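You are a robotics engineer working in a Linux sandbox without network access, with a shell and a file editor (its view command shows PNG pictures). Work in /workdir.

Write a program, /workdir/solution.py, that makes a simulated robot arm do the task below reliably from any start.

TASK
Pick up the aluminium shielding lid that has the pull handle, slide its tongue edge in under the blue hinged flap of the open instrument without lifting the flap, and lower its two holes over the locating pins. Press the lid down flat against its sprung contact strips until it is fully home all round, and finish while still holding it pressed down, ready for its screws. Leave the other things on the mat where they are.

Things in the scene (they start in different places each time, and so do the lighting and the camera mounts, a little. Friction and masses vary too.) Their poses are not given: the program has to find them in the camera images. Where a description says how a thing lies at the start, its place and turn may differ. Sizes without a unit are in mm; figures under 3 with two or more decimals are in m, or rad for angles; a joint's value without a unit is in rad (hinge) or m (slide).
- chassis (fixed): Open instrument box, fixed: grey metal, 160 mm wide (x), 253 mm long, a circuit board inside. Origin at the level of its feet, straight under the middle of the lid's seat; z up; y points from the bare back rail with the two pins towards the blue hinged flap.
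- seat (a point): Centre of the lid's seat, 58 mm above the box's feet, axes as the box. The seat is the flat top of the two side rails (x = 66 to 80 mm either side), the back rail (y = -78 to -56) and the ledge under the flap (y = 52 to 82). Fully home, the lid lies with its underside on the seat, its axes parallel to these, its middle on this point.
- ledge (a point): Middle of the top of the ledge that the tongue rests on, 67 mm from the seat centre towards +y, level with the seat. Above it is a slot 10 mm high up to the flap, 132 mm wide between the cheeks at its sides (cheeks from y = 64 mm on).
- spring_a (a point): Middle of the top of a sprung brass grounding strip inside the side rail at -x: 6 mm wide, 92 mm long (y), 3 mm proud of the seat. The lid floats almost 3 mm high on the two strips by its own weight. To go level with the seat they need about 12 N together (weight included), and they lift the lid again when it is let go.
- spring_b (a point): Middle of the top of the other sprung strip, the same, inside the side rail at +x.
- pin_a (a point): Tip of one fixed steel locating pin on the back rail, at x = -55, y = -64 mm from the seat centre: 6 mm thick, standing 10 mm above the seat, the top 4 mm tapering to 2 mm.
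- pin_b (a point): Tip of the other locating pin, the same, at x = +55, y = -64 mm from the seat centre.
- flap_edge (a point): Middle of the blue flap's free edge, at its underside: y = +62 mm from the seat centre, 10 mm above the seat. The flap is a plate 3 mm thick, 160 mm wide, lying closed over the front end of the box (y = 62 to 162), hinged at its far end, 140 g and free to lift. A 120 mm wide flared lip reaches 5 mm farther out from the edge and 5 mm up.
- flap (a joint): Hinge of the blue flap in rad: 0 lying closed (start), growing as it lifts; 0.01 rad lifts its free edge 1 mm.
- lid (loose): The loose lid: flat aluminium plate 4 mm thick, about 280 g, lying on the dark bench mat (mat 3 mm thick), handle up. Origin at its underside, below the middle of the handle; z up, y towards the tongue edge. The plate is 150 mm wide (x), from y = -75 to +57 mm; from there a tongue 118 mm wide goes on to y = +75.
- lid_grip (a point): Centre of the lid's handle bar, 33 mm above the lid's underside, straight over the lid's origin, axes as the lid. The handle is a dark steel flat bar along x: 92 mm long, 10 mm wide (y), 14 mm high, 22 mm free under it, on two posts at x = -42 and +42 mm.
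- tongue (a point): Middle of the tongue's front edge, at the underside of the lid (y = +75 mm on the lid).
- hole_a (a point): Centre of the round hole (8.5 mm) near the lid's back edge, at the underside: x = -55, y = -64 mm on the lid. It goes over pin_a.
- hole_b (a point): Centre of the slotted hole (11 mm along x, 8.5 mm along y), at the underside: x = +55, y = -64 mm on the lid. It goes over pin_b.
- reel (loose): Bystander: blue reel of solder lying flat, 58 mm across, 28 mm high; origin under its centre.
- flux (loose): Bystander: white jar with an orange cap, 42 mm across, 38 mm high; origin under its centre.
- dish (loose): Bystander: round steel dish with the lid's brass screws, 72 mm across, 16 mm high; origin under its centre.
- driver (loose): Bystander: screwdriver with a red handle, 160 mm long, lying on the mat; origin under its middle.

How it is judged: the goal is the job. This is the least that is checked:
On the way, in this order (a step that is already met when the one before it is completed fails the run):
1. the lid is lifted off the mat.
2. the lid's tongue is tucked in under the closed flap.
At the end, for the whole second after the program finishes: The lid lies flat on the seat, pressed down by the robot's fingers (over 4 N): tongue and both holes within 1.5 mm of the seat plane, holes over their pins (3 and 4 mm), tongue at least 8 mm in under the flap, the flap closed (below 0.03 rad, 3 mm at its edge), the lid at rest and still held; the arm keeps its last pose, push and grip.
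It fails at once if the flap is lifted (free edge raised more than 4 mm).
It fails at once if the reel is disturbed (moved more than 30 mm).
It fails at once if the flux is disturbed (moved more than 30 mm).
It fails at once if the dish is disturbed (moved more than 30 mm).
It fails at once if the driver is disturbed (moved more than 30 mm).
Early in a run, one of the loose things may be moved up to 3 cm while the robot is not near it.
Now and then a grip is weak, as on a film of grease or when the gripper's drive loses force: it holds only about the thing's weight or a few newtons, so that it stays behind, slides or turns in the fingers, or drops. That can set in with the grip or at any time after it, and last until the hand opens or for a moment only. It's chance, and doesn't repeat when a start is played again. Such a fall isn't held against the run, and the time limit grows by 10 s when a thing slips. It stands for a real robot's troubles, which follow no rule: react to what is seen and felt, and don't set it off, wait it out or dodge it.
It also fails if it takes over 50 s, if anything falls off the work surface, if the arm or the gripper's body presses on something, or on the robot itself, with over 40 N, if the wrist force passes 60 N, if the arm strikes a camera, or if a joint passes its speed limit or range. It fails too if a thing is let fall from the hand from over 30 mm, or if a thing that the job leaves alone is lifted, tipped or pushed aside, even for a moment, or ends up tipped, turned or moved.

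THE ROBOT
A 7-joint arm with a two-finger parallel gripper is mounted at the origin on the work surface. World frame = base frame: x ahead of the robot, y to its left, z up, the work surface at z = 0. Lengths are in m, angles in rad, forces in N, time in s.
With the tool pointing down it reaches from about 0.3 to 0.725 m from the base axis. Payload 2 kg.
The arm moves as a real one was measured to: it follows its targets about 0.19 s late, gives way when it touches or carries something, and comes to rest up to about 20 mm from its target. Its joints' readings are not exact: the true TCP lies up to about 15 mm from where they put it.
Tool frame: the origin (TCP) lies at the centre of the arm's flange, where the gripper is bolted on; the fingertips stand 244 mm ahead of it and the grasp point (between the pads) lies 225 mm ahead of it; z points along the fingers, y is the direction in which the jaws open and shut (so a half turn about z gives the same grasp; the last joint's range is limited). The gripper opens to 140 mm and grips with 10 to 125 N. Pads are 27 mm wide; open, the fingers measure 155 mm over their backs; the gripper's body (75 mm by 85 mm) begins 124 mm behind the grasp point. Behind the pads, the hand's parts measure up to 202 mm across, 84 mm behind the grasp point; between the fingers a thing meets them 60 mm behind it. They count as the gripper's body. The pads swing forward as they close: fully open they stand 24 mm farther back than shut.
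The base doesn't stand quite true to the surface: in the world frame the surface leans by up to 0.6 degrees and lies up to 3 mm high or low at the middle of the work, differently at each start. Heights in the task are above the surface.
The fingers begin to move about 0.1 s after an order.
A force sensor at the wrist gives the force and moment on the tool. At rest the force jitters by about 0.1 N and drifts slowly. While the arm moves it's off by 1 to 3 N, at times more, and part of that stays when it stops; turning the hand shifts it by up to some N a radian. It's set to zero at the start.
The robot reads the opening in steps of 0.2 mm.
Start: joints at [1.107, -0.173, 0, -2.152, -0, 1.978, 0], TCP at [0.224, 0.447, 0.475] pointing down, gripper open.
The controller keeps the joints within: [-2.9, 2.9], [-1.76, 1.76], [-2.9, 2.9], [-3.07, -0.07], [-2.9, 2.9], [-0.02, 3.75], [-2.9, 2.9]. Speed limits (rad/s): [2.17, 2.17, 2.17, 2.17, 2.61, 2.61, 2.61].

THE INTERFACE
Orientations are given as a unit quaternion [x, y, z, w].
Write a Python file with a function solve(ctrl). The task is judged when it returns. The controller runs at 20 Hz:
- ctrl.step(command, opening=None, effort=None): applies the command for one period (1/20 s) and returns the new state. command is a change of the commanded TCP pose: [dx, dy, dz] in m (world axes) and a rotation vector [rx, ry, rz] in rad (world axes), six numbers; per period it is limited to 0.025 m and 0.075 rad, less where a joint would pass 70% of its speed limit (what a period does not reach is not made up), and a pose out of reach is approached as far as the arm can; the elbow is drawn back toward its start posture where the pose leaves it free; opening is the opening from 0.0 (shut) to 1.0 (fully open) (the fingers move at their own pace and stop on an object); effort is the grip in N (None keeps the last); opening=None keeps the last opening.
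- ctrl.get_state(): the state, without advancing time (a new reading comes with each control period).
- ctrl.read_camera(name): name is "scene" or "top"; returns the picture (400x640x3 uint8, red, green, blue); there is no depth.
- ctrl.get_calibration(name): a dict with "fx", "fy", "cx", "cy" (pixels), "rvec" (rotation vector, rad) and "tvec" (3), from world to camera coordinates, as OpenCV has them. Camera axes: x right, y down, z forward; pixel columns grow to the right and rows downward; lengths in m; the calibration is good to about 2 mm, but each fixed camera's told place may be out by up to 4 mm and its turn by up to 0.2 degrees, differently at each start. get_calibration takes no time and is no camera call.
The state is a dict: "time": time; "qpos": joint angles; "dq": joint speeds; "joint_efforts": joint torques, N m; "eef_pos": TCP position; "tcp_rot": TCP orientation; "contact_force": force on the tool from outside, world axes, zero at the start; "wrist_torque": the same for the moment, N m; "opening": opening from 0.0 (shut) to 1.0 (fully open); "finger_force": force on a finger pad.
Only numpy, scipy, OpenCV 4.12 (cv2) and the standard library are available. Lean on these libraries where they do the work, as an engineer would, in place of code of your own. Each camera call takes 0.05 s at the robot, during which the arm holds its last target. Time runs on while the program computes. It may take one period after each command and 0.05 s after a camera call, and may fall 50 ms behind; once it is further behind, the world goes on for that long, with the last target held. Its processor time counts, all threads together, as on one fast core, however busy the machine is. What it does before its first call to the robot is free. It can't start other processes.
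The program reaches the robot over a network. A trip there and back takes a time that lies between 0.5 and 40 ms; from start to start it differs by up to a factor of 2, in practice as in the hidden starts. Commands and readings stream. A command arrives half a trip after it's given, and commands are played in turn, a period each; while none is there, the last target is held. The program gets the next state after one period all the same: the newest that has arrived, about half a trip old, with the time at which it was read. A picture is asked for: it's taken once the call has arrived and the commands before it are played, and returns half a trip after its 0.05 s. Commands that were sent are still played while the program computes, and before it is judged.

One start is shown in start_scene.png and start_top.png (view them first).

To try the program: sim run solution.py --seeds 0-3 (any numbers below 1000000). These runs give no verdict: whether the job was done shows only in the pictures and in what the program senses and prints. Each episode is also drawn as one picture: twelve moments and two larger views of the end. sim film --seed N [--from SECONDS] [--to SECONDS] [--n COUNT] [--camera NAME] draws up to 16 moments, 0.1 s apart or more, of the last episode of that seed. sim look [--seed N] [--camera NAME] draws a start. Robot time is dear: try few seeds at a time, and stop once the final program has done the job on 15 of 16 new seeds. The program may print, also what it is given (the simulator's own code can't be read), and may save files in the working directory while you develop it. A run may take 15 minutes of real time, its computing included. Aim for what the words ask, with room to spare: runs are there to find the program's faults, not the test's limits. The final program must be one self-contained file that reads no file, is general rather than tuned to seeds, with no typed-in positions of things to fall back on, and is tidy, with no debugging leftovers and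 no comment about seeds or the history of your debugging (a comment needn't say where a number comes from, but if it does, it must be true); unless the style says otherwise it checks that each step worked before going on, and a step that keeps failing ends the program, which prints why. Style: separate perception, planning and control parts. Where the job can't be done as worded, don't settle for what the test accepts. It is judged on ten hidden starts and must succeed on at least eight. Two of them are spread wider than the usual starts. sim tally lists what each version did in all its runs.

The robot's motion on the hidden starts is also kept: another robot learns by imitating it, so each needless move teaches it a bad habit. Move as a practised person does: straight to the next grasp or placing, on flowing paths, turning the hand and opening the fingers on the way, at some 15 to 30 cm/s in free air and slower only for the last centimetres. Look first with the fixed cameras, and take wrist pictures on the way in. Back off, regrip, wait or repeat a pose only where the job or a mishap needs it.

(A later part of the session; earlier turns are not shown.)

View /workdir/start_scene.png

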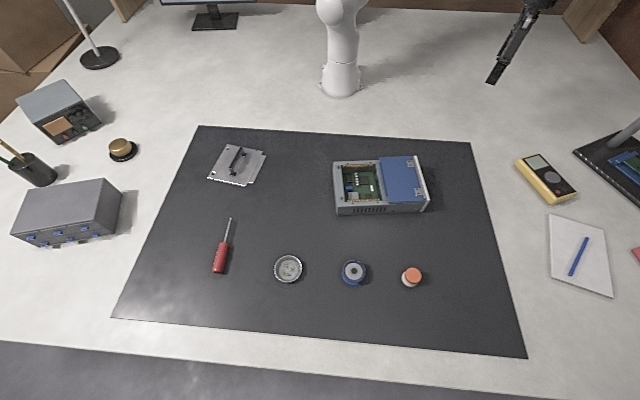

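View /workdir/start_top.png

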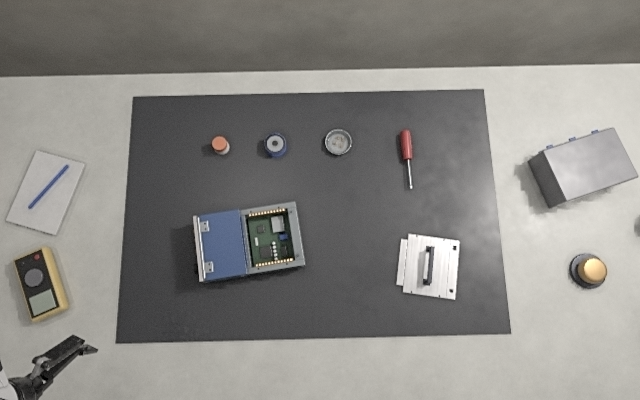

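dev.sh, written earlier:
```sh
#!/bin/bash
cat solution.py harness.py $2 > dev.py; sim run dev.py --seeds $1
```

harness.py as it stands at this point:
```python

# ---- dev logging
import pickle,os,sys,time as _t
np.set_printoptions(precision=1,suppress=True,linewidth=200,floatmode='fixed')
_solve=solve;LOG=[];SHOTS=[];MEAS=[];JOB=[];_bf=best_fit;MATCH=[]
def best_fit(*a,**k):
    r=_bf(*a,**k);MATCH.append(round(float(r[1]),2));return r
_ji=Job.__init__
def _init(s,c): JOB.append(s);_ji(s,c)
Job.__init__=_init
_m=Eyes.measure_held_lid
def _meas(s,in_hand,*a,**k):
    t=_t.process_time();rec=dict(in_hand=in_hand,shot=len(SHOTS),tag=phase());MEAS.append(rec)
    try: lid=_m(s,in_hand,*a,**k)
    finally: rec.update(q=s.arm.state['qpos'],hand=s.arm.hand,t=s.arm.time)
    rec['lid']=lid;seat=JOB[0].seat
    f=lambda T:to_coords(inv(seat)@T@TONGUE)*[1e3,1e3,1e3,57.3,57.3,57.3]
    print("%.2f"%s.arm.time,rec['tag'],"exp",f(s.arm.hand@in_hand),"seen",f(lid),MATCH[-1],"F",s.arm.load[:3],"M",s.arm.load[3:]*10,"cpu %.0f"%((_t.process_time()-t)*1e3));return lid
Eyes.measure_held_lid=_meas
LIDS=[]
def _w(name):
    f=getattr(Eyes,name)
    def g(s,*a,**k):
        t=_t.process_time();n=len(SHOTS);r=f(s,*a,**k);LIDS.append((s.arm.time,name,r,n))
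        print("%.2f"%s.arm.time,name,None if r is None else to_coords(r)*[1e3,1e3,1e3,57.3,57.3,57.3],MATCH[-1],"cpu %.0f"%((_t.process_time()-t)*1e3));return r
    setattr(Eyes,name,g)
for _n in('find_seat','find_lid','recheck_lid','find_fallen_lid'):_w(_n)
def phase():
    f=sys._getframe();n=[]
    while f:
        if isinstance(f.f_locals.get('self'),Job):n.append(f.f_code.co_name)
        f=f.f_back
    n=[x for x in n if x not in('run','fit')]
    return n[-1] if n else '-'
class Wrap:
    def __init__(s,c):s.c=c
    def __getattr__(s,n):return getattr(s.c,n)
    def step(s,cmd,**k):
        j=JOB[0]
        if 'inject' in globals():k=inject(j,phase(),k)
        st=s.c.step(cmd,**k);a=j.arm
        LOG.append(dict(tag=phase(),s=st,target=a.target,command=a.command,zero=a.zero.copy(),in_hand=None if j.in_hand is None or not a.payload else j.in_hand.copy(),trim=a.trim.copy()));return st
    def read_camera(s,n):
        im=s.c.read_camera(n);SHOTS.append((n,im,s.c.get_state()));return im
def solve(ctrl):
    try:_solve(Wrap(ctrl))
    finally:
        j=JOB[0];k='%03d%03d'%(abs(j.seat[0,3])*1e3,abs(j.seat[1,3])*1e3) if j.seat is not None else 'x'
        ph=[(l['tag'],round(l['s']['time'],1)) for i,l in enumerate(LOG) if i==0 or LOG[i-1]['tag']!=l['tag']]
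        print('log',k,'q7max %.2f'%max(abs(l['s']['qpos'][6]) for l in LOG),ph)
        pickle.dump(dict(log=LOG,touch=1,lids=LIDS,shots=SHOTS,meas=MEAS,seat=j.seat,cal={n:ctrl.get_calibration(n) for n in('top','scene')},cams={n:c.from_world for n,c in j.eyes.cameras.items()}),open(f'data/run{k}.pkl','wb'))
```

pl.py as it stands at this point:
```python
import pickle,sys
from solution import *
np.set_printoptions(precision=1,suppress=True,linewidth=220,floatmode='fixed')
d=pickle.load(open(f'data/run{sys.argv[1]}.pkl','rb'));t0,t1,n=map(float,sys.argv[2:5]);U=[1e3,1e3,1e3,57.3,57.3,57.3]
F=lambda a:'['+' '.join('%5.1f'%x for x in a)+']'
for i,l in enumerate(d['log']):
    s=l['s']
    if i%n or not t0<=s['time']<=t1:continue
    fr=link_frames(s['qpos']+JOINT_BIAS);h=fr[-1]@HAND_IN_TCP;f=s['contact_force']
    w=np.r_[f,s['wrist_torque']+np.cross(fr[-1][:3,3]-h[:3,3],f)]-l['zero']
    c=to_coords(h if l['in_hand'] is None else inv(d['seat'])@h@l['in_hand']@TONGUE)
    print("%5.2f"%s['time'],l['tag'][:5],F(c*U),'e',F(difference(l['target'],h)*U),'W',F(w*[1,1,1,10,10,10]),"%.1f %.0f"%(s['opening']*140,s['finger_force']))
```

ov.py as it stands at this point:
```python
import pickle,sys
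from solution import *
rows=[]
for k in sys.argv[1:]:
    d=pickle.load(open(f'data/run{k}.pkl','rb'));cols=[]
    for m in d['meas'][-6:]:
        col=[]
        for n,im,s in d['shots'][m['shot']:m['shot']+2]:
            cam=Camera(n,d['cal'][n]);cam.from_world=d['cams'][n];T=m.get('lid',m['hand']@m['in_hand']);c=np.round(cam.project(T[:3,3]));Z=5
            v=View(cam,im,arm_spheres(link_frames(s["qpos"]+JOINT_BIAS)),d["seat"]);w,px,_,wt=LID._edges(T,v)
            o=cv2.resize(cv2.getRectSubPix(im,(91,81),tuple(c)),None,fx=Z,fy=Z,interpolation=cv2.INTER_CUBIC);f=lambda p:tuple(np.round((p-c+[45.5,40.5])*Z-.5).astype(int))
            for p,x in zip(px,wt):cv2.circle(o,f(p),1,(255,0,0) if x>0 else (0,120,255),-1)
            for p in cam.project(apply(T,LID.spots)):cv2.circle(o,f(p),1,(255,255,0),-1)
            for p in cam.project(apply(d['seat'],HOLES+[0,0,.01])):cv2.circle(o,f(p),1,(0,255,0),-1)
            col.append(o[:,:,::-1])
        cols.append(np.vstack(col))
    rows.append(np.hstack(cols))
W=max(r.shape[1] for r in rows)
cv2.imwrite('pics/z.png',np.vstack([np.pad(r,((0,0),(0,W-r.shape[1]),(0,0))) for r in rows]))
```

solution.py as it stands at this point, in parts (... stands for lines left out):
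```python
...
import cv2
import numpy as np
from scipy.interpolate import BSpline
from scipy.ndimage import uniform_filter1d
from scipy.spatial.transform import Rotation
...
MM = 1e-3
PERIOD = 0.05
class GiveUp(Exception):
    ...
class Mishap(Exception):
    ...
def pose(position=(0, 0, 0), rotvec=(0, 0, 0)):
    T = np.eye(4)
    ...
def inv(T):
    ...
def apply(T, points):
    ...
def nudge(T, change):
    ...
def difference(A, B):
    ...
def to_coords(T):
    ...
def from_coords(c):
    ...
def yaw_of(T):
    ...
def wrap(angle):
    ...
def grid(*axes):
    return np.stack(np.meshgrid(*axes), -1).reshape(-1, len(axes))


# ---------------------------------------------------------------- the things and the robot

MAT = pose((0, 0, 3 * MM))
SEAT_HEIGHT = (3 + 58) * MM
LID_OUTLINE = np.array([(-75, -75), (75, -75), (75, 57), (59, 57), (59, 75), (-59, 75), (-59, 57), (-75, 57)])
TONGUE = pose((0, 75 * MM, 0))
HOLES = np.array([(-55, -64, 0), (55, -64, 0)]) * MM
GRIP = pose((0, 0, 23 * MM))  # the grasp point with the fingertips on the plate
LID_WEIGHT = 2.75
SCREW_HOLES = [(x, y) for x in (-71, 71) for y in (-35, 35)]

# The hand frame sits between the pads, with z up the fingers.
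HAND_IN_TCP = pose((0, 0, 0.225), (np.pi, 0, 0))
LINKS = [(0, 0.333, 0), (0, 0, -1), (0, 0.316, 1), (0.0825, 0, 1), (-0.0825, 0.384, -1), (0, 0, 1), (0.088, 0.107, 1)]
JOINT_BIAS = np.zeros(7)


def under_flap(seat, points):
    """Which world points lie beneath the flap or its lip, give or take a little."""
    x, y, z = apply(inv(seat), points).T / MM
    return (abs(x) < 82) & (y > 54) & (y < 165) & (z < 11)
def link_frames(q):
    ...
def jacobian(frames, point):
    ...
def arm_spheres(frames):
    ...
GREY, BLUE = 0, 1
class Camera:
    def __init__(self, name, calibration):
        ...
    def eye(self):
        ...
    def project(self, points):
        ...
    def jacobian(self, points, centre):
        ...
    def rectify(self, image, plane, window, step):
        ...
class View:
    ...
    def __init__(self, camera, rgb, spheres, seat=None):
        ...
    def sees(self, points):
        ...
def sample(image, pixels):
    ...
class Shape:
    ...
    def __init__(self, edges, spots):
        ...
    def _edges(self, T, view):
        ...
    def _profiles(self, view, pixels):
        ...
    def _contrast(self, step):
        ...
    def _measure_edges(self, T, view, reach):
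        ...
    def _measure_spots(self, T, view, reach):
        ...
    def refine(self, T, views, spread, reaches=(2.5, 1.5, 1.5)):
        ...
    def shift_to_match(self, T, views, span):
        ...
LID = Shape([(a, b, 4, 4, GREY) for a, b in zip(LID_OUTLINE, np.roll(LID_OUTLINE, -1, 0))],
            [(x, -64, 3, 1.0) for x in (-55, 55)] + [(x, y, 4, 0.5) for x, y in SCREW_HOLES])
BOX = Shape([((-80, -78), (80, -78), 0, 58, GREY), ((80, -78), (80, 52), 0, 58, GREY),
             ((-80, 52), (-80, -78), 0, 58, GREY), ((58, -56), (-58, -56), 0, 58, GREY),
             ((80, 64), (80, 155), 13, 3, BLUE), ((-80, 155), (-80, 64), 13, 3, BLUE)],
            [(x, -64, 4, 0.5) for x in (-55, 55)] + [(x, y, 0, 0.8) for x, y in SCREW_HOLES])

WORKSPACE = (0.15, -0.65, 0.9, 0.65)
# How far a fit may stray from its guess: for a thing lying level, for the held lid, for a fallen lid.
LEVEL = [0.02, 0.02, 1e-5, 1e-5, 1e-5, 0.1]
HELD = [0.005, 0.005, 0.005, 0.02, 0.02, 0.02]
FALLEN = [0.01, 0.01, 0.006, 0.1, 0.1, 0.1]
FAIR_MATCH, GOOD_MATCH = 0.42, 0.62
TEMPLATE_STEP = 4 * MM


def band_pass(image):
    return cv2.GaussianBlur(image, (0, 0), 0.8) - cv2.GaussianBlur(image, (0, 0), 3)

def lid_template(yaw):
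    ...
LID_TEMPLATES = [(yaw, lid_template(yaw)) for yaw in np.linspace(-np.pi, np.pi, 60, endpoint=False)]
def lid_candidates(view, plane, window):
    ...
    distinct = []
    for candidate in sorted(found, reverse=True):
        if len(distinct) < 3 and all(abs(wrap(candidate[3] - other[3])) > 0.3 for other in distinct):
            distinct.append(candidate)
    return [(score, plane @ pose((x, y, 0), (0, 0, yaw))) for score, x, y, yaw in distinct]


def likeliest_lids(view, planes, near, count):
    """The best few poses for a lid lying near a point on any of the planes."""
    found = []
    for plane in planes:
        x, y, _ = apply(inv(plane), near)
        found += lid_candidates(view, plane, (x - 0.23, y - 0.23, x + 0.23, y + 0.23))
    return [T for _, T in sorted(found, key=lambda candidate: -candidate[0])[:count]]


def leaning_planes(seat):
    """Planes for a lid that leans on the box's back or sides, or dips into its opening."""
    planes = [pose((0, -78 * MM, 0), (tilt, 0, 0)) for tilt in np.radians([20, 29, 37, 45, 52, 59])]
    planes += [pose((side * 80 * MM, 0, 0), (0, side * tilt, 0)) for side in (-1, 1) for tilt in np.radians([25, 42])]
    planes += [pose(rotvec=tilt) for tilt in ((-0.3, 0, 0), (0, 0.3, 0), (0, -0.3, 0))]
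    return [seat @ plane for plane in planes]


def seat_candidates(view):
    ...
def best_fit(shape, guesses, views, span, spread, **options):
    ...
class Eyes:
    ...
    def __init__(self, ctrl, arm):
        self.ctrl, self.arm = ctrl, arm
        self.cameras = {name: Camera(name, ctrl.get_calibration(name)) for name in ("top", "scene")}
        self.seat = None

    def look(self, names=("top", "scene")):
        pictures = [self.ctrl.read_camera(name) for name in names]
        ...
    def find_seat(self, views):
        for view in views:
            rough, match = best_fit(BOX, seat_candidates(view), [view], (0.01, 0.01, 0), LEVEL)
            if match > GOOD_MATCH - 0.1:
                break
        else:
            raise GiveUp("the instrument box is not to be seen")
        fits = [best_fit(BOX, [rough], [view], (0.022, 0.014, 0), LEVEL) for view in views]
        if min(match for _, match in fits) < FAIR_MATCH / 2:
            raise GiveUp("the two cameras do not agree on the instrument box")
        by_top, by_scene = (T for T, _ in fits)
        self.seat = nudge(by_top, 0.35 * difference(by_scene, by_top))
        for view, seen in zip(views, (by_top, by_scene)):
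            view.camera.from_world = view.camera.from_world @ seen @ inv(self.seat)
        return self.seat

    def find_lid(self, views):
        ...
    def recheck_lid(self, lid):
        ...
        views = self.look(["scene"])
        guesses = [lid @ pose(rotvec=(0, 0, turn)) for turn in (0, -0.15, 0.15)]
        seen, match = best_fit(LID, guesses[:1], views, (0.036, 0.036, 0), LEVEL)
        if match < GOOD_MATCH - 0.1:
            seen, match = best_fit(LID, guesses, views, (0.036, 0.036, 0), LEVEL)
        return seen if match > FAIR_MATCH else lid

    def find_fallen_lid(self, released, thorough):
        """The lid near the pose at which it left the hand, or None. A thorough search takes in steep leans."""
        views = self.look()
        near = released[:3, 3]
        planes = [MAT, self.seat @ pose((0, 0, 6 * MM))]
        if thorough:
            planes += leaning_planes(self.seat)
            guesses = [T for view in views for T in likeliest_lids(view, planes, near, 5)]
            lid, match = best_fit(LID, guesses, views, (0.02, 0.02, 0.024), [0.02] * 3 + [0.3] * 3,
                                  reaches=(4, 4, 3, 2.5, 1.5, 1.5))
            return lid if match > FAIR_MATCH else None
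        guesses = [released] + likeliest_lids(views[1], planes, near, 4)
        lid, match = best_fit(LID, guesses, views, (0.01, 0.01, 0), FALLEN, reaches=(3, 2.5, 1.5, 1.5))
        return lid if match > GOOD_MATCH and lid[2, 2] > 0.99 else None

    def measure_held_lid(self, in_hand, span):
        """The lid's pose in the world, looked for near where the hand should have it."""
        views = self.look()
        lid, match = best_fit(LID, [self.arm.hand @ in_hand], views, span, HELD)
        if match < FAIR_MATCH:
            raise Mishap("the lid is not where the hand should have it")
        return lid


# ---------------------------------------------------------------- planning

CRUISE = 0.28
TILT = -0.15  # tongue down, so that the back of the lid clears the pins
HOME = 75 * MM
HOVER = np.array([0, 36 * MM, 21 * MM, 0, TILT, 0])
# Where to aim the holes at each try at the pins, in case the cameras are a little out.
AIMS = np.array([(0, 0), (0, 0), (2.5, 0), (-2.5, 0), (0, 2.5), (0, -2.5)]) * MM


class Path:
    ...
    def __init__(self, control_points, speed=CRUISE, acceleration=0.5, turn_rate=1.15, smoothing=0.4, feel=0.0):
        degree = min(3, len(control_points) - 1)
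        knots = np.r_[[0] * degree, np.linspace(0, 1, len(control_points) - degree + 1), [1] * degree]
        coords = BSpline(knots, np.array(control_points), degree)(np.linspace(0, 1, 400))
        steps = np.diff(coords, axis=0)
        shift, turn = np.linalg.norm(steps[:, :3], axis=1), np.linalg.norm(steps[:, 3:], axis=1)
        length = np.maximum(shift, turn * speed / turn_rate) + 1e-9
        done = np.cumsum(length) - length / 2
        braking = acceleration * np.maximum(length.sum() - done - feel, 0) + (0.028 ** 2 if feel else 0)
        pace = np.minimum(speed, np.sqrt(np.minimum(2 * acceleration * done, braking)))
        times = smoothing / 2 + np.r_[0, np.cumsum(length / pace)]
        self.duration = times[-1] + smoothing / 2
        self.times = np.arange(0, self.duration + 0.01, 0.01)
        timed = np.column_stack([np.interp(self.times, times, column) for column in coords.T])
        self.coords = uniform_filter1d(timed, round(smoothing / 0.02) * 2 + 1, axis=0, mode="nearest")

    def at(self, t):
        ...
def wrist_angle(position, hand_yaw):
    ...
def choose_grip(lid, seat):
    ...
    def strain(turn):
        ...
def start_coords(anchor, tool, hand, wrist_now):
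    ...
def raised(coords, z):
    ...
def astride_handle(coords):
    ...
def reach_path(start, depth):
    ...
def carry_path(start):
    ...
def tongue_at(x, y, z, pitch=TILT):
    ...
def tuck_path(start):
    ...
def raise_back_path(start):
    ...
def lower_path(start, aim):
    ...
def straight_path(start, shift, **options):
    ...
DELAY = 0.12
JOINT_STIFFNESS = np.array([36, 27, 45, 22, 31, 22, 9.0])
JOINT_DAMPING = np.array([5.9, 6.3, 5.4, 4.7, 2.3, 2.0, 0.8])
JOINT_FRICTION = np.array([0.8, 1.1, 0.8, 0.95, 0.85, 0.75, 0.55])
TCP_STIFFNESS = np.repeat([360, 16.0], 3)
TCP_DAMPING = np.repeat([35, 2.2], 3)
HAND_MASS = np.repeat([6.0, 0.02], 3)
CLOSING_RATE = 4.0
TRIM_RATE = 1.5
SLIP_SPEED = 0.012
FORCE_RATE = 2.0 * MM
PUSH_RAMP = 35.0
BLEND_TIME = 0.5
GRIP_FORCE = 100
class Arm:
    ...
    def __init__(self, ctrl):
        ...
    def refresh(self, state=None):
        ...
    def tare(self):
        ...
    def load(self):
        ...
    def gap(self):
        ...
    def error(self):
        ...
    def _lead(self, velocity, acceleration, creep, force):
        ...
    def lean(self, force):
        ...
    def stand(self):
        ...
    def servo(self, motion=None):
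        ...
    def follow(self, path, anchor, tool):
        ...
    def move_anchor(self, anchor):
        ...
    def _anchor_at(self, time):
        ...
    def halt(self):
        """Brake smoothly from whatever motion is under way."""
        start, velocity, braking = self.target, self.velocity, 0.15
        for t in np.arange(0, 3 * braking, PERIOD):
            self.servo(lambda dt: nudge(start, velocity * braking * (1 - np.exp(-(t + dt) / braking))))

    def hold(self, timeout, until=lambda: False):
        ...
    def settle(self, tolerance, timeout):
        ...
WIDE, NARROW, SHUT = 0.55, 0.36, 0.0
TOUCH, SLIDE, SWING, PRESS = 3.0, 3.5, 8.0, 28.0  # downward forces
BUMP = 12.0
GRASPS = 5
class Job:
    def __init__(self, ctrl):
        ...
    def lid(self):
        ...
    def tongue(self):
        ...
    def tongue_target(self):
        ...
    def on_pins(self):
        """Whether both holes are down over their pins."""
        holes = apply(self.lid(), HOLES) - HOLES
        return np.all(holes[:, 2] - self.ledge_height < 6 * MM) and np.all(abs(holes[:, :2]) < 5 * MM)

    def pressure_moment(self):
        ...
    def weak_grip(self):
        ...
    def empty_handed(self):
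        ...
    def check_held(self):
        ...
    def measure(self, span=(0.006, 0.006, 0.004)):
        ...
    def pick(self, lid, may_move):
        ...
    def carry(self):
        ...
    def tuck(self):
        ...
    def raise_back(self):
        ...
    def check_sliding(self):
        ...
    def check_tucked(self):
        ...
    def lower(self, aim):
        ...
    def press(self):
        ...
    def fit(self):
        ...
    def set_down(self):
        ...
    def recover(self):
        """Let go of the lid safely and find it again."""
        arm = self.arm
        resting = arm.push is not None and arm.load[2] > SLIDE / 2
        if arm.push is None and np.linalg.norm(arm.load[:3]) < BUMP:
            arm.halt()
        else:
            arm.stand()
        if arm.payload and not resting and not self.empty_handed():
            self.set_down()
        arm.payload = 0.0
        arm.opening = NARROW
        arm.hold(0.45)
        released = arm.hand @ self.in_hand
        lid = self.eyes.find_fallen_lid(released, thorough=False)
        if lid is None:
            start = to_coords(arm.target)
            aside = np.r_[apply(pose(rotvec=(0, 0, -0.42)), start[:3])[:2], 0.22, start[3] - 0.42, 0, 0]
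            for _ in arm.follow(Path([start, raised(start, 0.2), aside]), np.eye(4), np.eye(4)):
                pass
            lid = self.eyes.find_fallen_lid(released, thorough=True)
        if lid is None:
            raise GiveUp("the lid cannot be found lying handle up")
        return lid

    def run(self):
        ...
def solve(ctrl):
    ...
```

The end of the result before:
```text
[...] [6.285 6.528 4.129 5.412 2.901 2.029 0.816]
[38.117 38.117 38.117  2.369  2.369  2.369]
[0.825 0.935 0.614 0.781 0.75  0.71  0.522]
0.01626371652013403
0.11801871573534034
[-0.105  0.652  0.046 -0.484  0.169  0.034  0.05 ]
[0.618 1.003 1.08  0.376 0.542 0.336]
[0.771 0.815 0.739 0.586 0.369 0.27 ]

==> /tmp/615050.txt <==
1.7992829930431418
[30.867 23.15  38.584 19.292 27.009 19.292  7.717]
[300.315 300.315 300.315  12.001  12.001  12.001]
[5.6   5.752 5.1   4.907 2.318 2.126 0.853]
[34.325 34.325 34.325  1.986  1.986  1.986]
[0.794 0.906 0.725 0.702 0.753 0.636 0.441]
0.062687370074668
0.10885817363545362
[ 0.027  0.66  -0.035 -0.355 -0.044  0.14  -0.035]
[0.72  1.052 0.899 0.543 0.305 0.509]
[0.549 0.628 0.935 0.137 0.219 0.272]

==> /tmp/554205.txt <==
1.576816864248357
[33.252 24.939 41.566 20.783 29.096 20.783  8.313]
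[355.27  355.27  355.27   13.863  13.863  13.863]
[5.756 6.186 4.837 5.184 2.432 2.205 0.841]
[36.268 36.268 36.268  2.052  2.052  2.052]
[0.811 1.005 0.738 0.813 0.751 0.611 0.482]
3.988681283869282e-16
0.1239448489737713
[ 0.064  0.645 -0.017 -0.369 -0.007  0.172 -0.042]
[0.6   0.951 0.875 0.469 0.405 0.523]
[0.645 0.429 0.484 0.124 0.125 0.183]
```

```bash
cd /workdir; python3 - <<'E'
s=open('solution.py').read()
def rep(a,b):
    global s
    assert s.count(a)==1,a
    s=s.replace(a,b)
def span(a,b,new):
    global s
    i=s.index(a);j=s.index(b,i) if b else len(s);s=s[:i]+new+s[j:]
rep("JOINT_BIAS = np.zeros(7)","# True minus read joint angles, calibrated against the cameras.\nJOINT_BIAS = np.array([0.0039, 0.0011, 0.0072, -0.0216, 0.0038, 0.0109, -0.0024])")
rep("0.028 ** 2","FEELING_SPEED ** 2");rep("CRUISE = 0.28\n","CRUISE, FEELING_SPEED = 0.28, 0.023\n")
span("    def find_fallen_lid","    def measure_held_lid",'''    def find_level_lid(self, near):
        """A lid that lies level near a point, on the mat or on the box, or None. The arm may stand over it."""
        views = self.look()
        fits = []
        for plane, spread in ((MAT, LEVEL), (self.seat @ pose((0, 0, 6 * MM)), ON_BOX)):
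            guesses = likeliest_lids(views[1], [plane], near, 2)
            fits.append(best_fit(LID, guesses, views, (0.01, 0.01, 0), spread, reaches=(3, 2.5, 1.5, 1.5)))
        lid, match = max(fits, key=lambda fit: fit[1])
        return lid if match > GOOD_MATCH else None

    def find_leaning_lid(self, near):
        """A lid that lies or leans anyhow near a point, or None. Both cameras need a clear view."""
        views = self.look()
        planes = [MAT, self.seat @ pose((0, 0, 6 * MM))] + leaning_planes(self.seat)
        guesses = [T for view in views for T in likeliest_lids(view, planes, near, 5)]
        lid, match = best_fit(LID, guesses, views, (0.02, 0.02, 0.024), ANYHOW, reaches=(4, 4, 3, 2.5, 1.5, 1.5))
        return lid if match > FAIR_MATCH else None

''')
span("# How far a fit","FAIR_MATCH,",'''# How far a fit may stray from its guess, by how the thing lies.
LEVEL = [0.02, 0.02, 1e-5, 1e-5, 1e-5, 0.1]
HELD = [0.005, 0.005, 0.005, 0.02, 0.02, 0.02]
ON_BOX = [0.01, 0.01, 0.003, 0.05, 0.05, 0.1]
ANYHOW = [0.02, 0.02, 0.02, 0.3, 0.3, 0.3]
''')
rep('''        released = arm.hand @ self.in_hand
        lid = self.eyes.find_fallen_lid(released, thorough=False)''','''        released = arm.hand[:3, 3]
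        lid = self.eyes.find_level_lid(released)''')
rep("self.eyes.find_fallen_lid(released, thorough=True)","self.eyes.find_leaning_lid(released)")
rep('''        for t in np.arange(0, 3 * braking, PERIOD):
''','''        for t in np.arange(0, 3 * braking, PERIOD):
            if np.linalg.norm(self.velocity[:3]) < FEELING_SPEED:
                break
''')
open('solution.py','w').write(s)
E
sed -i "s/'find_fallen_lid'/'find_level_lid','find_leaning_lid'/" harness.py
sed -i "s/difference(l\['target'\],h)/difference(d['log'][min(i+1,len(d['log'])-1)]['target'],h)/" pl.py
cat > inj_t.py <<'E'

_I=dict(n=0)
def inject(j,ph,k):
    if _I['n']==0 and ph==PH and j.lid()[1,3]>Y or 0<_I['n']<3:
        _I['n']+=1;k=dict(k,opening=.3)
        if _I['n']==1:print('INJECT',j.arm.time,j.lid()[:3,3]*1e3)
    return k
E
inj(){ (cat inj_t.py; echo "PH='$2';Y=$3")>inj.py; ./dev.sh $1-$1 inj.py | grep -v "^1 run"; }; inj 12 carry -0.16; inj 13 carry -0.125; inj 14 carry -0.09
```

```text
seed 12: ran (19.34 s, 0.23 s of it while the program computed)
  peaks (forces smoothed over 0.04 s; joint_speed as a share of its limit): {'wrist_N': 29.74, 'joint_speed': 0.33}
  printed:
    0.12 find_seat [600.6  26.7  61.0 -11.2   0.0  -0.0] 0.82 cpu 68
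    0.12 find_lid [ 530.8 -276.2    3.0 -124.5    0.0   -0.0] 0.85 cpu 88
    3.21 recheck_lid [ 517.4 -267.0    3.0 -124.4    0.0   -0.0] 0.82 cpu 23
    3.73 recheck_lid [ 517.5 -266.9    3.0 -124.4    0.0    0.0] 0.81 cpu 22
    INJECT 7.2333 [  -9.6 -159.6   55.5]
    Mishap at 7.7 s: the lid slipped out of the fingers.
    8.47 find_level_lid [ 598.5 -181.0    3.0  -45.6   -0.0   -0.0] 0.37 cpu 174
    13.66 carry exp [-1.8 34.8 20.7  0.5 -8.7  0.1] seen [-2.7 36.0 19.1  0.7 -9.3 -0.4] 0.86 F [-0.9  0.7 -0.4] M [ 2.9 -3.2  0.4] cpu 39
    15.44 tuck exp [ 0.8 75.1 -1.4 -0.1 -8.6 -0.2] seen [ 1.7 74.1 -1.8 -0.2 -8.4 -0.3] 0.83 F [-0.3 -0.6  3.1] M [ 1.9 -1.8 -0.0] cpu 50
    18.03 press exp [-1.4 76.0 -2.0  0.3 -0.6  0.1] seen [-3.3 73.4 -0.8  2.1 -0.2 -0.6] 0.57 F [-2.8 -0.6 29.7] M [-6.3 -3.1 -2.5] cpu 40
    The lid is home, held down with 30 N.
    log 600026 q7max 1.65 [('pick', 0.3), ('carry', 5.4), ('recover', 7.7), ('pick', 8.6), ('carry', 11.3), ('tuck', 13.7), ('lower', 15.5), ('press', 17.0)]
seed 12 drawn, picture: /workdir/pics/film_29_12.png
seed 13: ran (40.86 s, 3.95 s of it while the program computed)
  peaks (forces smoothed over 0.04 s; joint_speed as a share of its limit): {'wrist_N': 8.06, 'joint_speed': 0.64}
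  printed:
    0.12 find_seat [560.3  -5.6  61.0  -8.3   0.0  -0.0] 0.78 cpu 64
    0.12 find_lid [ 470.0 -209.9    3.0   -6.5   -0.0   -0.0] 0.85 cpu 110
    2.88 recheck_lid [ 463.8 -236.6    3.0   -6.6   -0.0   -0.0] 0.83 cpu 21
    3.44 recheck_lid [ 463.9 -236.5    3.0   -6.7   -0.0   -0.0] 0.83 cpu 21
    INJECT 6.5917 [ -26.2 -118.6   55.9]
    Mishap at 7.0 s: the lid slipped out of the fingers.
    7.77 find_level_lid None 0.44 cpu 140
    10.19 find_leaning_lid [569.7  12.6  47.9 -97.7   4.2  -1.5] 0.65 cpu 1634
    Mishap at 15.8 s: the fingers got no firm hold of the handle.
    16.38 find_level_lid None 0.6 cpu 167
    18.96 find_leaning_lid [563.7  -6.8  66.2  -8.5   0.2   1.3] 0.64 cpu 1754
    Mishap at 25.2 s: the fingers got no firm hold of the handle.
    25.77 find_level_lid [565.5  -8.7  63.4 -98.7  -3.5   1.4] 0.64 cpu 157
    Mishap at 30.7 s: the fingers got no firm hold of the handle.
    31.32 find_level_lid None 0.6 cpu 151
    33.91 find_leaning_lid [570.3  12.6  50.7 -98.3  -3.2  -0.6] 0.66 cpu 1549
    Mishap at 39.5 s: the fingers got no firm hold of the handle.
    Stopped: 5 grasps in a row ended in a mishap.
    log 560005 q7max 1.83 [('pick', 0.3), ('carry', 5.2), ('recover', 7.1), ('pick', 11.3), ('recover', 15.9), ('pick', 20.1), ('recover', 25.2), ('pick', 25.9), ('recover', 30.8), ('pick', 35.1)]
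seed 13 drawn, picture: /workdir/pics/film_30_13.png
seed 14: ran (17.42 s, 0.24 s of it while the program computed)
  peaks (forces smoothed over 0.04 s; joint_speed as a share of its limit): {'wrist_N': 23.09, 'joint_speed': 0.38}
  printed:
    0.12 find_seat [490.1  77.0  61.0  12.5   0.0  -0.0] 0.79 cpu 52
    0.12 find_lid [ 590.8 -200.6    3.0  -31.4   -0.0   -0.0] 0.85 cpu 71
    3.02 recheck_lid [ 610.5 -205.4    3.0  -31.4    0.0   -0.0] 0.81 cpu 22
    3.58 recheck_lid [ 610.3 -205.3    3.0  -31.4    0.0   -0.0] 0.76 cpu 18
    INJECT 7.0333 [  4.6 -85.7  51.4]
    7.97 carry exp [ 0.1 34.8 26.6  0.4 -8.8 -0.4] seen [-1.3 35.2  2.7  1.4 -4.7 -0.6] 0.85 F [-0.6 -0.7  6.2] M [0.8 1.0 0.5] cpu 44
    Mishap at 8.0 s: the lid has slid down to the fingertips.
    8.60 find_level_lid [499.0  38.6  69.9  14.0  -4.1  -0.5] 0.85 cpu 161
    12.10 carry exp [ 0.2 34.6 20.7  0.0 -8.8 -0.0] seen [ 1.5 35.7 21.2  0.4 -9.1  0.8] 0.81 F [ 0.4 -0.0 -0.3] M [ 0.2  0.8 -0.2] cpu 31
    13.93 tuck exp [-0.2 75.9 -1.7  0.0 -8.5 -0.0] seen [ 0.1 76.2 -1.8 -0.0 -8.3  0.2] 0.65 F [ 0.1 -0.9  3.3] M [ 2.1 -0.3 -0.0] cpu 26
    16.12 press exp [-1.1 75.6 -1.7 -0.0 -0.3  0.2] seen [-0.7 76.5  0.8  0.1 -0.0 -0.3] 0.6 F [-1.4 -0.3 25.7] M [-3.6  1.9 -0.0] cpu 28
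    The lid is home, held down with 26 N.
    log 490076 q7max 0.18 [('pick', 0.3), ('carry', 5.3), ('recover', 8.0), ('pick', 8.8), ('carry', 10.5), ('tuck', 12.2), ('lower', 14.0), ('press', 15.5)]
seed 14 drawn, picture: /workdir/pics/film_31_14.png
```

View /workdir/pics/film_30_13.png

```bash
cd /workdir; python3 ov.py 600026 490076
```

View /workdir/pics/z.png

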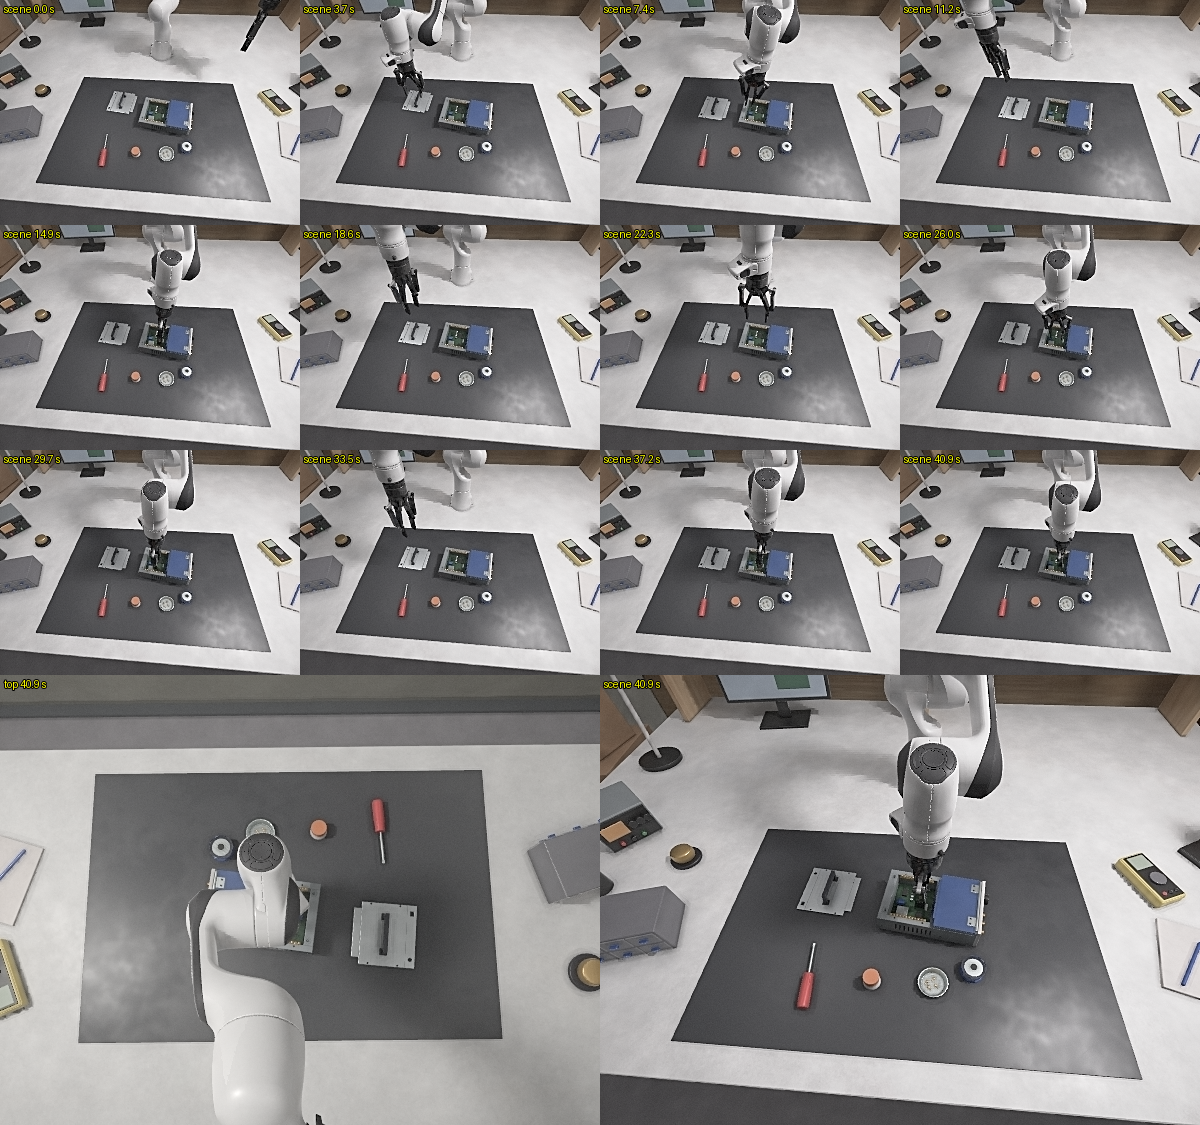

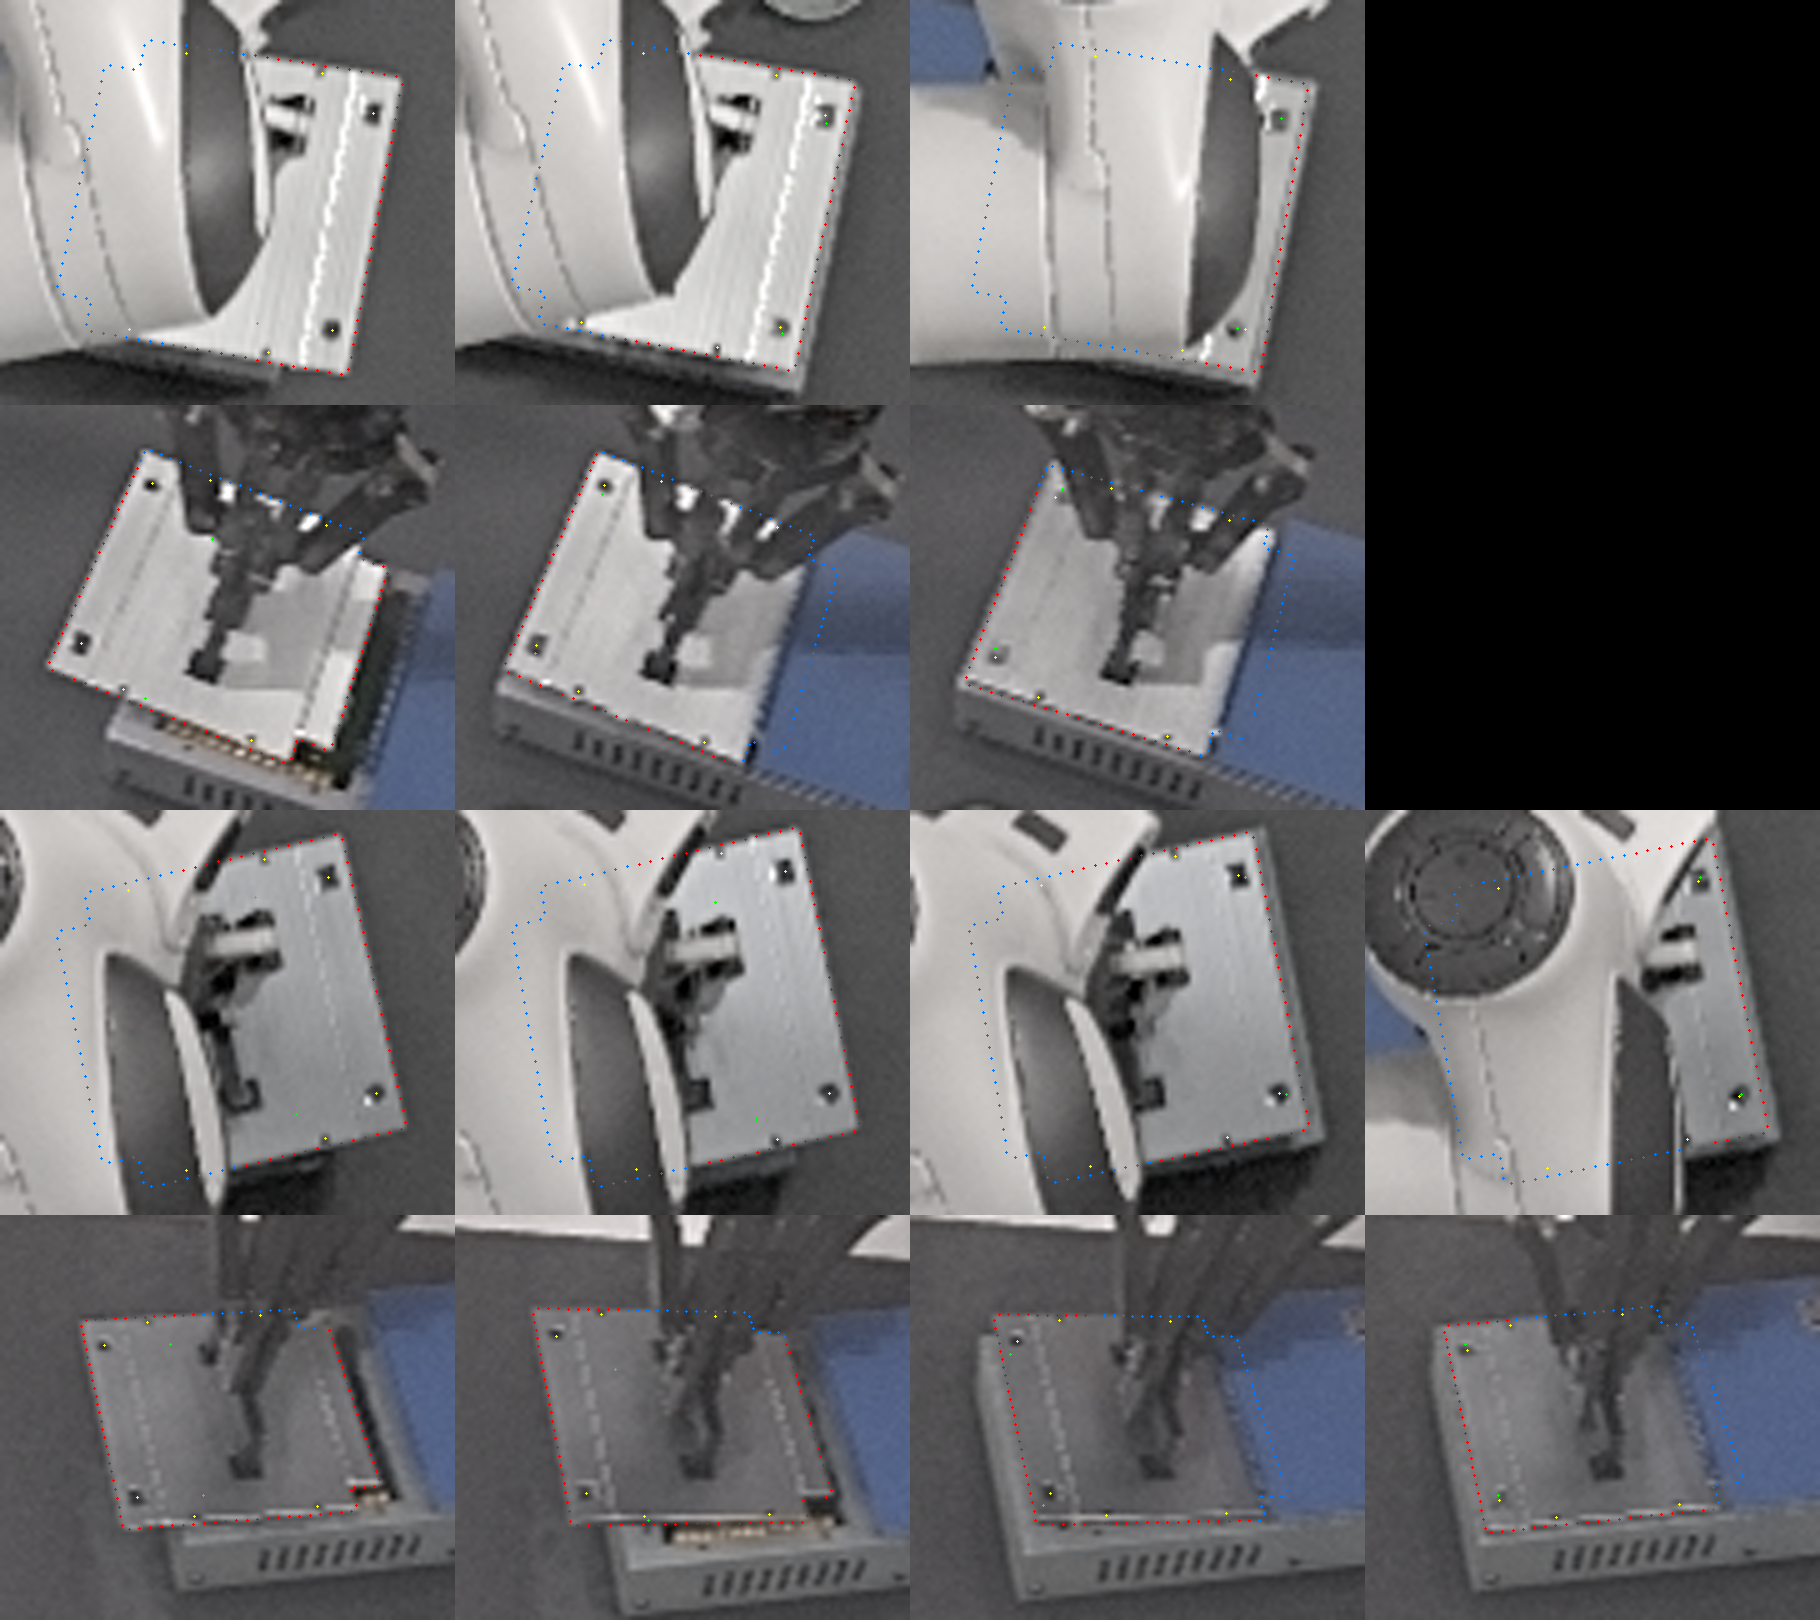

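```bash
cd /workdir; python3 - <<'E'
s=open('solution.py').read()
def rep(a,b):
    global s
    assert s.count(a)==1,a
    s=s.replace(a,b)
def span(a,b,new):
    global s
    i=s.index(a);j=s.index(b,i) if b else len(s);s=s[:i]+new+s[j:]
span("def likeliest_lids","def leaning_planes","")
rep("pose((side * 80 * MM, 0, 0), (0,","pose((side * 80 * MM, -40 * MM, 0), (0,")
rep("WORKSPACE = (0.15, -0.65, 0.9, 0.65)\n","WORKSPACE = (0.15, -0.65, 0.9, 0.65)\nBY_THE_BOX = (-0.22, -0.22, 0.22, 0.2)\n")
rep('''        self.seat = None

''','''        self.seat = None
        self.empty_box = {}  # each camera's first view

''')
rep('''@ seen @ inv(self.seat)
''','''@ seen @ inv(self.seat)
            self.empty_box[view.camera.name] = view
''')
span("    def find_level_lid","    def measure_held_lid",'''    def _is_empty_box(self, lid, views):
        """Whether a supposed lid is only the box's rim, which has much the same outline."""
        if np.linalg.norm(lid[:2, 3] - self.seat[:2, 3]) > 0.12:
            return False
        axis = np.linspace(-55, 55, 13) * MM
        points = apply(lid, grid(axis, axis, [4 * MM]))
        for view in views:
            pixels = view.camera.project(points[view.sees(points)])[None]
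            if pixels.shape[1] > 50:
                now, before = (sample(v.grey, pixels)[0] for v in (view, self.empty_box[view.camera.name]))
                if np.corrcoef(now, before)[0, 1] > 0.6:
                    return True
        return False

    def _likeliest(self, view, planes, window, count):
        found = sorted((c for plane in planes for c in lid_candidates(view, plane, window)), key=lambda c: -c[0])
        return [T for _, T in found if not self._is_empty_box(T, [view])][:count]

    def _best_lid(self, fits, views, least_match):
        fits = [fit for fit in fits if fit[1] > least_match and not self._is_empty_box(fit[0], views)]
        return max(fits, key=lambda fit: fit[1], default=(None, 0.0))[0]

    def find_level_lid(self):
        """A lid that lies level on the mat or on the box, or None. The arm may stand over it."""
        views = self.look()
        places = (MAT, WORKSPACE, LEVEL), (self.seat @ ON_PIN_TIPS, BY_THE_BOX, ON_BOX)
        fits = [best_fit(LID, [T], views, (0.01, 0.01, 0), spread, reaches=(3, 2.5, 1.5, 1.5))
                for plane, window, spread in places for T in self._likeliest(views[1], [plane], window, 3)]
        return self._best_lid(fits, views, GOOD_MATCH)

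    def find_leaning_lid(self):
        """A lid that lies or leans anyhow, or None. Both cameras need a clear view."""
        views = self.look()
        planes = [self.seat @ ON_PIN_TIPS] + leaning_planes(self.seat)
        guesses = [T for view in views
                   for T in self._likeliest(view, [MAT], WORKSPACE, 2) + self._likeliest(view, planes, BY_THE_BOX, 5)]
        fits = [best_fit(LID, [T], views, (0.02, 0.02, 0.024), ANYHOW, reaches=(4, 4, 3, 2.5, 1.5, 1.5)) for T in guesses]
        return self._best_lid(fits, views, GOOD_MATCH - 0.1)

''')
rep("SEAT_HEIGHT = (3 + 58) * MM\n","SEAT_HEIGHT = (3 + 58) * MM\nON_PIN_TIPS = pose((0, 0, 6 * MM))  # about where a loose lid lies on the box, in the seat's frame\n")
rep("        released = arm.hand[:3, 3]\n","")
s=s.replace("_lid(released)","_lid()")
rep("abs(holes[:, :2]) < 5 * MM","abs(holes[:, :2]) < 8 * MM")
open('solution.py','w').write(s)
E
cat > t4.py <<'E'
import pickle,sys,time,solution as S
from solution import *
np.set_printoptions(precision=1,suppress=True,linewidth=220,floatmode='fixed')
bf=S.best_fit;M=[]
def b(*a,**k):
    r=bf(*a,**k);M.append(round(float(r[1]),2));return r
S.best_fit=b;ims=[]
for k in sys.argv[1:]:
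    d=pickle.load(open(f'data/run{k}.pkl','rb'));e=Eyes.__new__(Eyes);e.seat=d['seat'];e.cameras={}
    for n in('top','scene'):c=e.cameras[n]=Camera(n,d['cal'][n]);c.from_world=d['cams'][n]
    V=lambda i:[View(e.cameras[n],im,arm_spheres(link_frames(s['qpos']+JOINT_BIAS)),e.seat) for n,im,s in d['shots'][i:i+2]]
    e.empty_box={v.camera.name:v for v in V(0)}
    for t,name,r,i in d['lids']:
        if name in('find_level_lid','find_leaning_lid'):
            e.look=lambda:V(i);M.clear();t0=time.process_time();T=getattr(e,name)()
            print(k,round(t,1),name,None if T is None else to_coords(inv(e.seat)@T)*[1e3,1e3,1e3,57.3,57.3,57.3],M,round(time.process_time()-t0,2))
            col=[]
            for n,im,s in d['shots'][i:i+2]:
                cam=e.cameras[n];c=np.round(cam.project(apply(e.seat,[0,-.1,0])));Z=3
                o=cv2.resize(cv2.getRectSubPix(im,(161,121),tuple(c)),None,fx=Z,fy=Z,interpolation=cv2.INTER_CUBIC);f=lambda p:tuple(np.round((p-c+[80.5,60.5])*Z-.5).astype(int))
                if T is not None:
                    for p in cam.project(apply(T,np.r_[LID.points,LID.spots,[[x,0,.04] for x in np.linspace(-.046,.046,9)]])):cv2.circle(o,f(p),1,(255,0,0),-1)
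                col.append(o[:,:,::-1])
            ims.append(np.vstack(col))
ims=ims[:8];ims+=[ims[0]*0]*(-len(ims)%4);cv2.imwrite('pics/z.png',np.vstack([np.hstack(ims[i:i+4]) for i in range(0,len(ims),4)]))
E
python3 t4.py 560005 600026 490076
inj(){ (cat inj_t.py; echo "PH='$2';Y=$3")>inj.py; ./dev.sh $1-$1 inj.py | grep -v "^1 run"; }; inj 15 carry -0.11; inj 16 carry -0.145
```

```text
560005 7.8 find_level_lid [ -10.0 -243.0  -58.0    2.7   -0.0    0.0] [0.87, 0.72, 0.72] 0.15
560005 10.2 find_leaning_lid [  -9.7 -242.4  -57.5    2.8   -0.2   -0.5] [0.17, 0.19, 0.75, 0.61] 1.63
560005 16.4 find_level_lid [ -10.1 -243.0  -58.0    2.7   -0.0    0.0] [0.87, 0.72, 0.61] 0.21
560005 19.0 find_leaning_lid [  -7.0 -240.6  -53.5    2.8    0.2   -0.8] [0.51, 0.36, 0.45, 0.41, 0.33, 0.4, 0.31, 0.85, 0.7] 1.7
560005 25.8 find_level_lid [ -10.0 -243.0  -58.0    2.7   -0.0    0.0] [0.87, 0.72, 0.72] 0.16
560005 31.3 find_level_lid [ -10.0 -243.0  -58.0    2.7   -0.0    0.0] [0.87, 0.72, 0.72] 0.16
560005 33.9 find_leaning_lid [  -7.2 -240.7  -53.8    2.8    0.2   -0.7] [0.18, 0.28, 0.85, 0.69] 1.54
600026 8.5 find_level_lid [  38.3 -204.2  -58.0  -34.4   -0.0    0.0] [0.86, 0.72, 0.72] 0.22
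490076 8.6 find_level_lid [  0.4 -39.4   8.8   1.6  -4.1  -0.5] [0.28, 0.56, 0.55, 0.85, 0.48, 0.72] 0.25
seed 15: ran (21.88 s, 0.19 s of it while the program computed)
  peaks (forces smoothed over 0.04 s; joint_speed as a share of its limit): {'wrist_N': 28.03, 'joint_speed': 0.37}
  printed:
    0.12 find_seat [494.5  89.3  61.0 -15.6   0.0  -0.0] 0.83 cpu 59
    0.12 find_lid [ 458.9 -304.3    3.0 -162.3   -0.0   -0.0] 0.84 cpu 79
    3.64 recheck_lid [ 461.3 -301.9    3.0 -162.3   -0.0    0.0] 0.71 cpu 20
    4.26 recheck_lid [ 479.9 -286.5    3.0 -162.2   -0.0    0.0] 0.75 cpu 21
    INJECT 9.1583 [  17.8 -104.4   49.8]
    Mishap at 9.6 s: the lid slipped out of the fingers.
    10.34 find_level_lid [ 436.5 -155.3    3.0  -18.0    0.0   -0.0] 0.66 cpu 139
    16.36 carry exp [ 1.3 34.9 20.4 -0.4 -8.7  0.0] seen [ 1.7 37.2 22.8 -0.1 -8.8  0.4] 0.72 F [ 0.5  0.7 -0.3] M [ 3.2 -0.1 -0.2] cpu 38
    18.19 tuck exp [ 0.6 75.3 -0.4  0.0 -8.6 -0.1] seen [ 1.9 73.8 -1.3 -0.2 -8.4 -0.2] 0.73 F [-0.4 -0.5  3.8] M [ 2.1 -1.0  0.1] cpu 43
    20.57 press exp [-0.2 73.6 -2.1 -0.1 -0.4  0.1] seen [ 2.9 74.7 -0.2 -0.3 -0.4  0.5] 0.7 F [-1.0 -1.5 31.1] M [-2.1  1.5 -0.6] cpu 32
    The lid is home, held down with 31 N.
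    log 494089 q7max 2.28 [('pick', 0.3), ('carry', 6.4), ('recover', 9.7), ('pick', 10.5), ('carry', 13.9), ('tuck', 16.4), ('lower', 18.2), ('press', 19.7)]
seed 15 drawn, picture: /workdir/pics/film_32_15.png
seed 16: ran (22.1 s, 0.2 s of it while the program computed)
  peaks (forces smoothed over 0.04 s; joint_speed as a share of its limit): {'wrist_N': 28.73, 'joint_speed': 0.43}
  printed:
    0.12 find_seat [617.8 156.0  61.0  -5.3   0.0  -0.0] 0.73 cpu 65
    0.12 find_lid [ 443.7 -253.6    3.0  159.9    0.0    0.0] 0.84 cpu 87
    2.94 recheck_lid [ 436.0 -269.5    3.0  159.6   -0.0    0.0] 0.83 cpu 23
    3.50 recheck_lid [ 436.1 -269.5    3.0  159.7   -0.0    0.0] 0.82 cpu 27
    INJECT 8.3 [ -38.5 -140.7   51.1]
    Mishap at 8.8 s: the lid slipped out of the fingers.
    9.53 find_level_lid [548.4 -21.0   3.0  -5.0  -0.0  -0.0] 0.72 cpu 176
    16.60 carry exp [ 1.0 35.8 20.7 -0.1 -8.8 -0.0] seen [ 1.4 33.3 19.0 -0.0 -8.5  0.1] 0.84 F [ 0.7 -0.5  0.1] M [5.0 0.5 0.7] cpu 40
    18.43 tuck exp [ 1.0 74.8 -0.3 -0.1 -8.5 -0.1] seen [ 1.5 75.3 -0.1 -0.2 -8.4 -0.5] 0.81 F [ 0.0 -0.9  3.0] M [ 1.4 -1.3 -0.3] cpu 29
    20.80 press exp [-0.6 75.7 -1.5 -0.1 -0.3  0.1] seen [ 1.4 76.3  1.6 -0.1  0.0 -0.1] 0.81 F [-2.5  0.2 31.5] M [-2.2 -1.6 -0.6] cpu 37
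    The lid is home, held down with 32 N.
    log 617155 q7max 2.58 [('pick', 0.3), ('carry', 5.2), ('recover', 8.8), ('pick', 9.7), ('carry', 14.3), ('tuck', 16.6), ('lower', 18.5), ('press', 20.0)]
seed 16 drawn, picture: /workdir/pics/film_33_16.png
```

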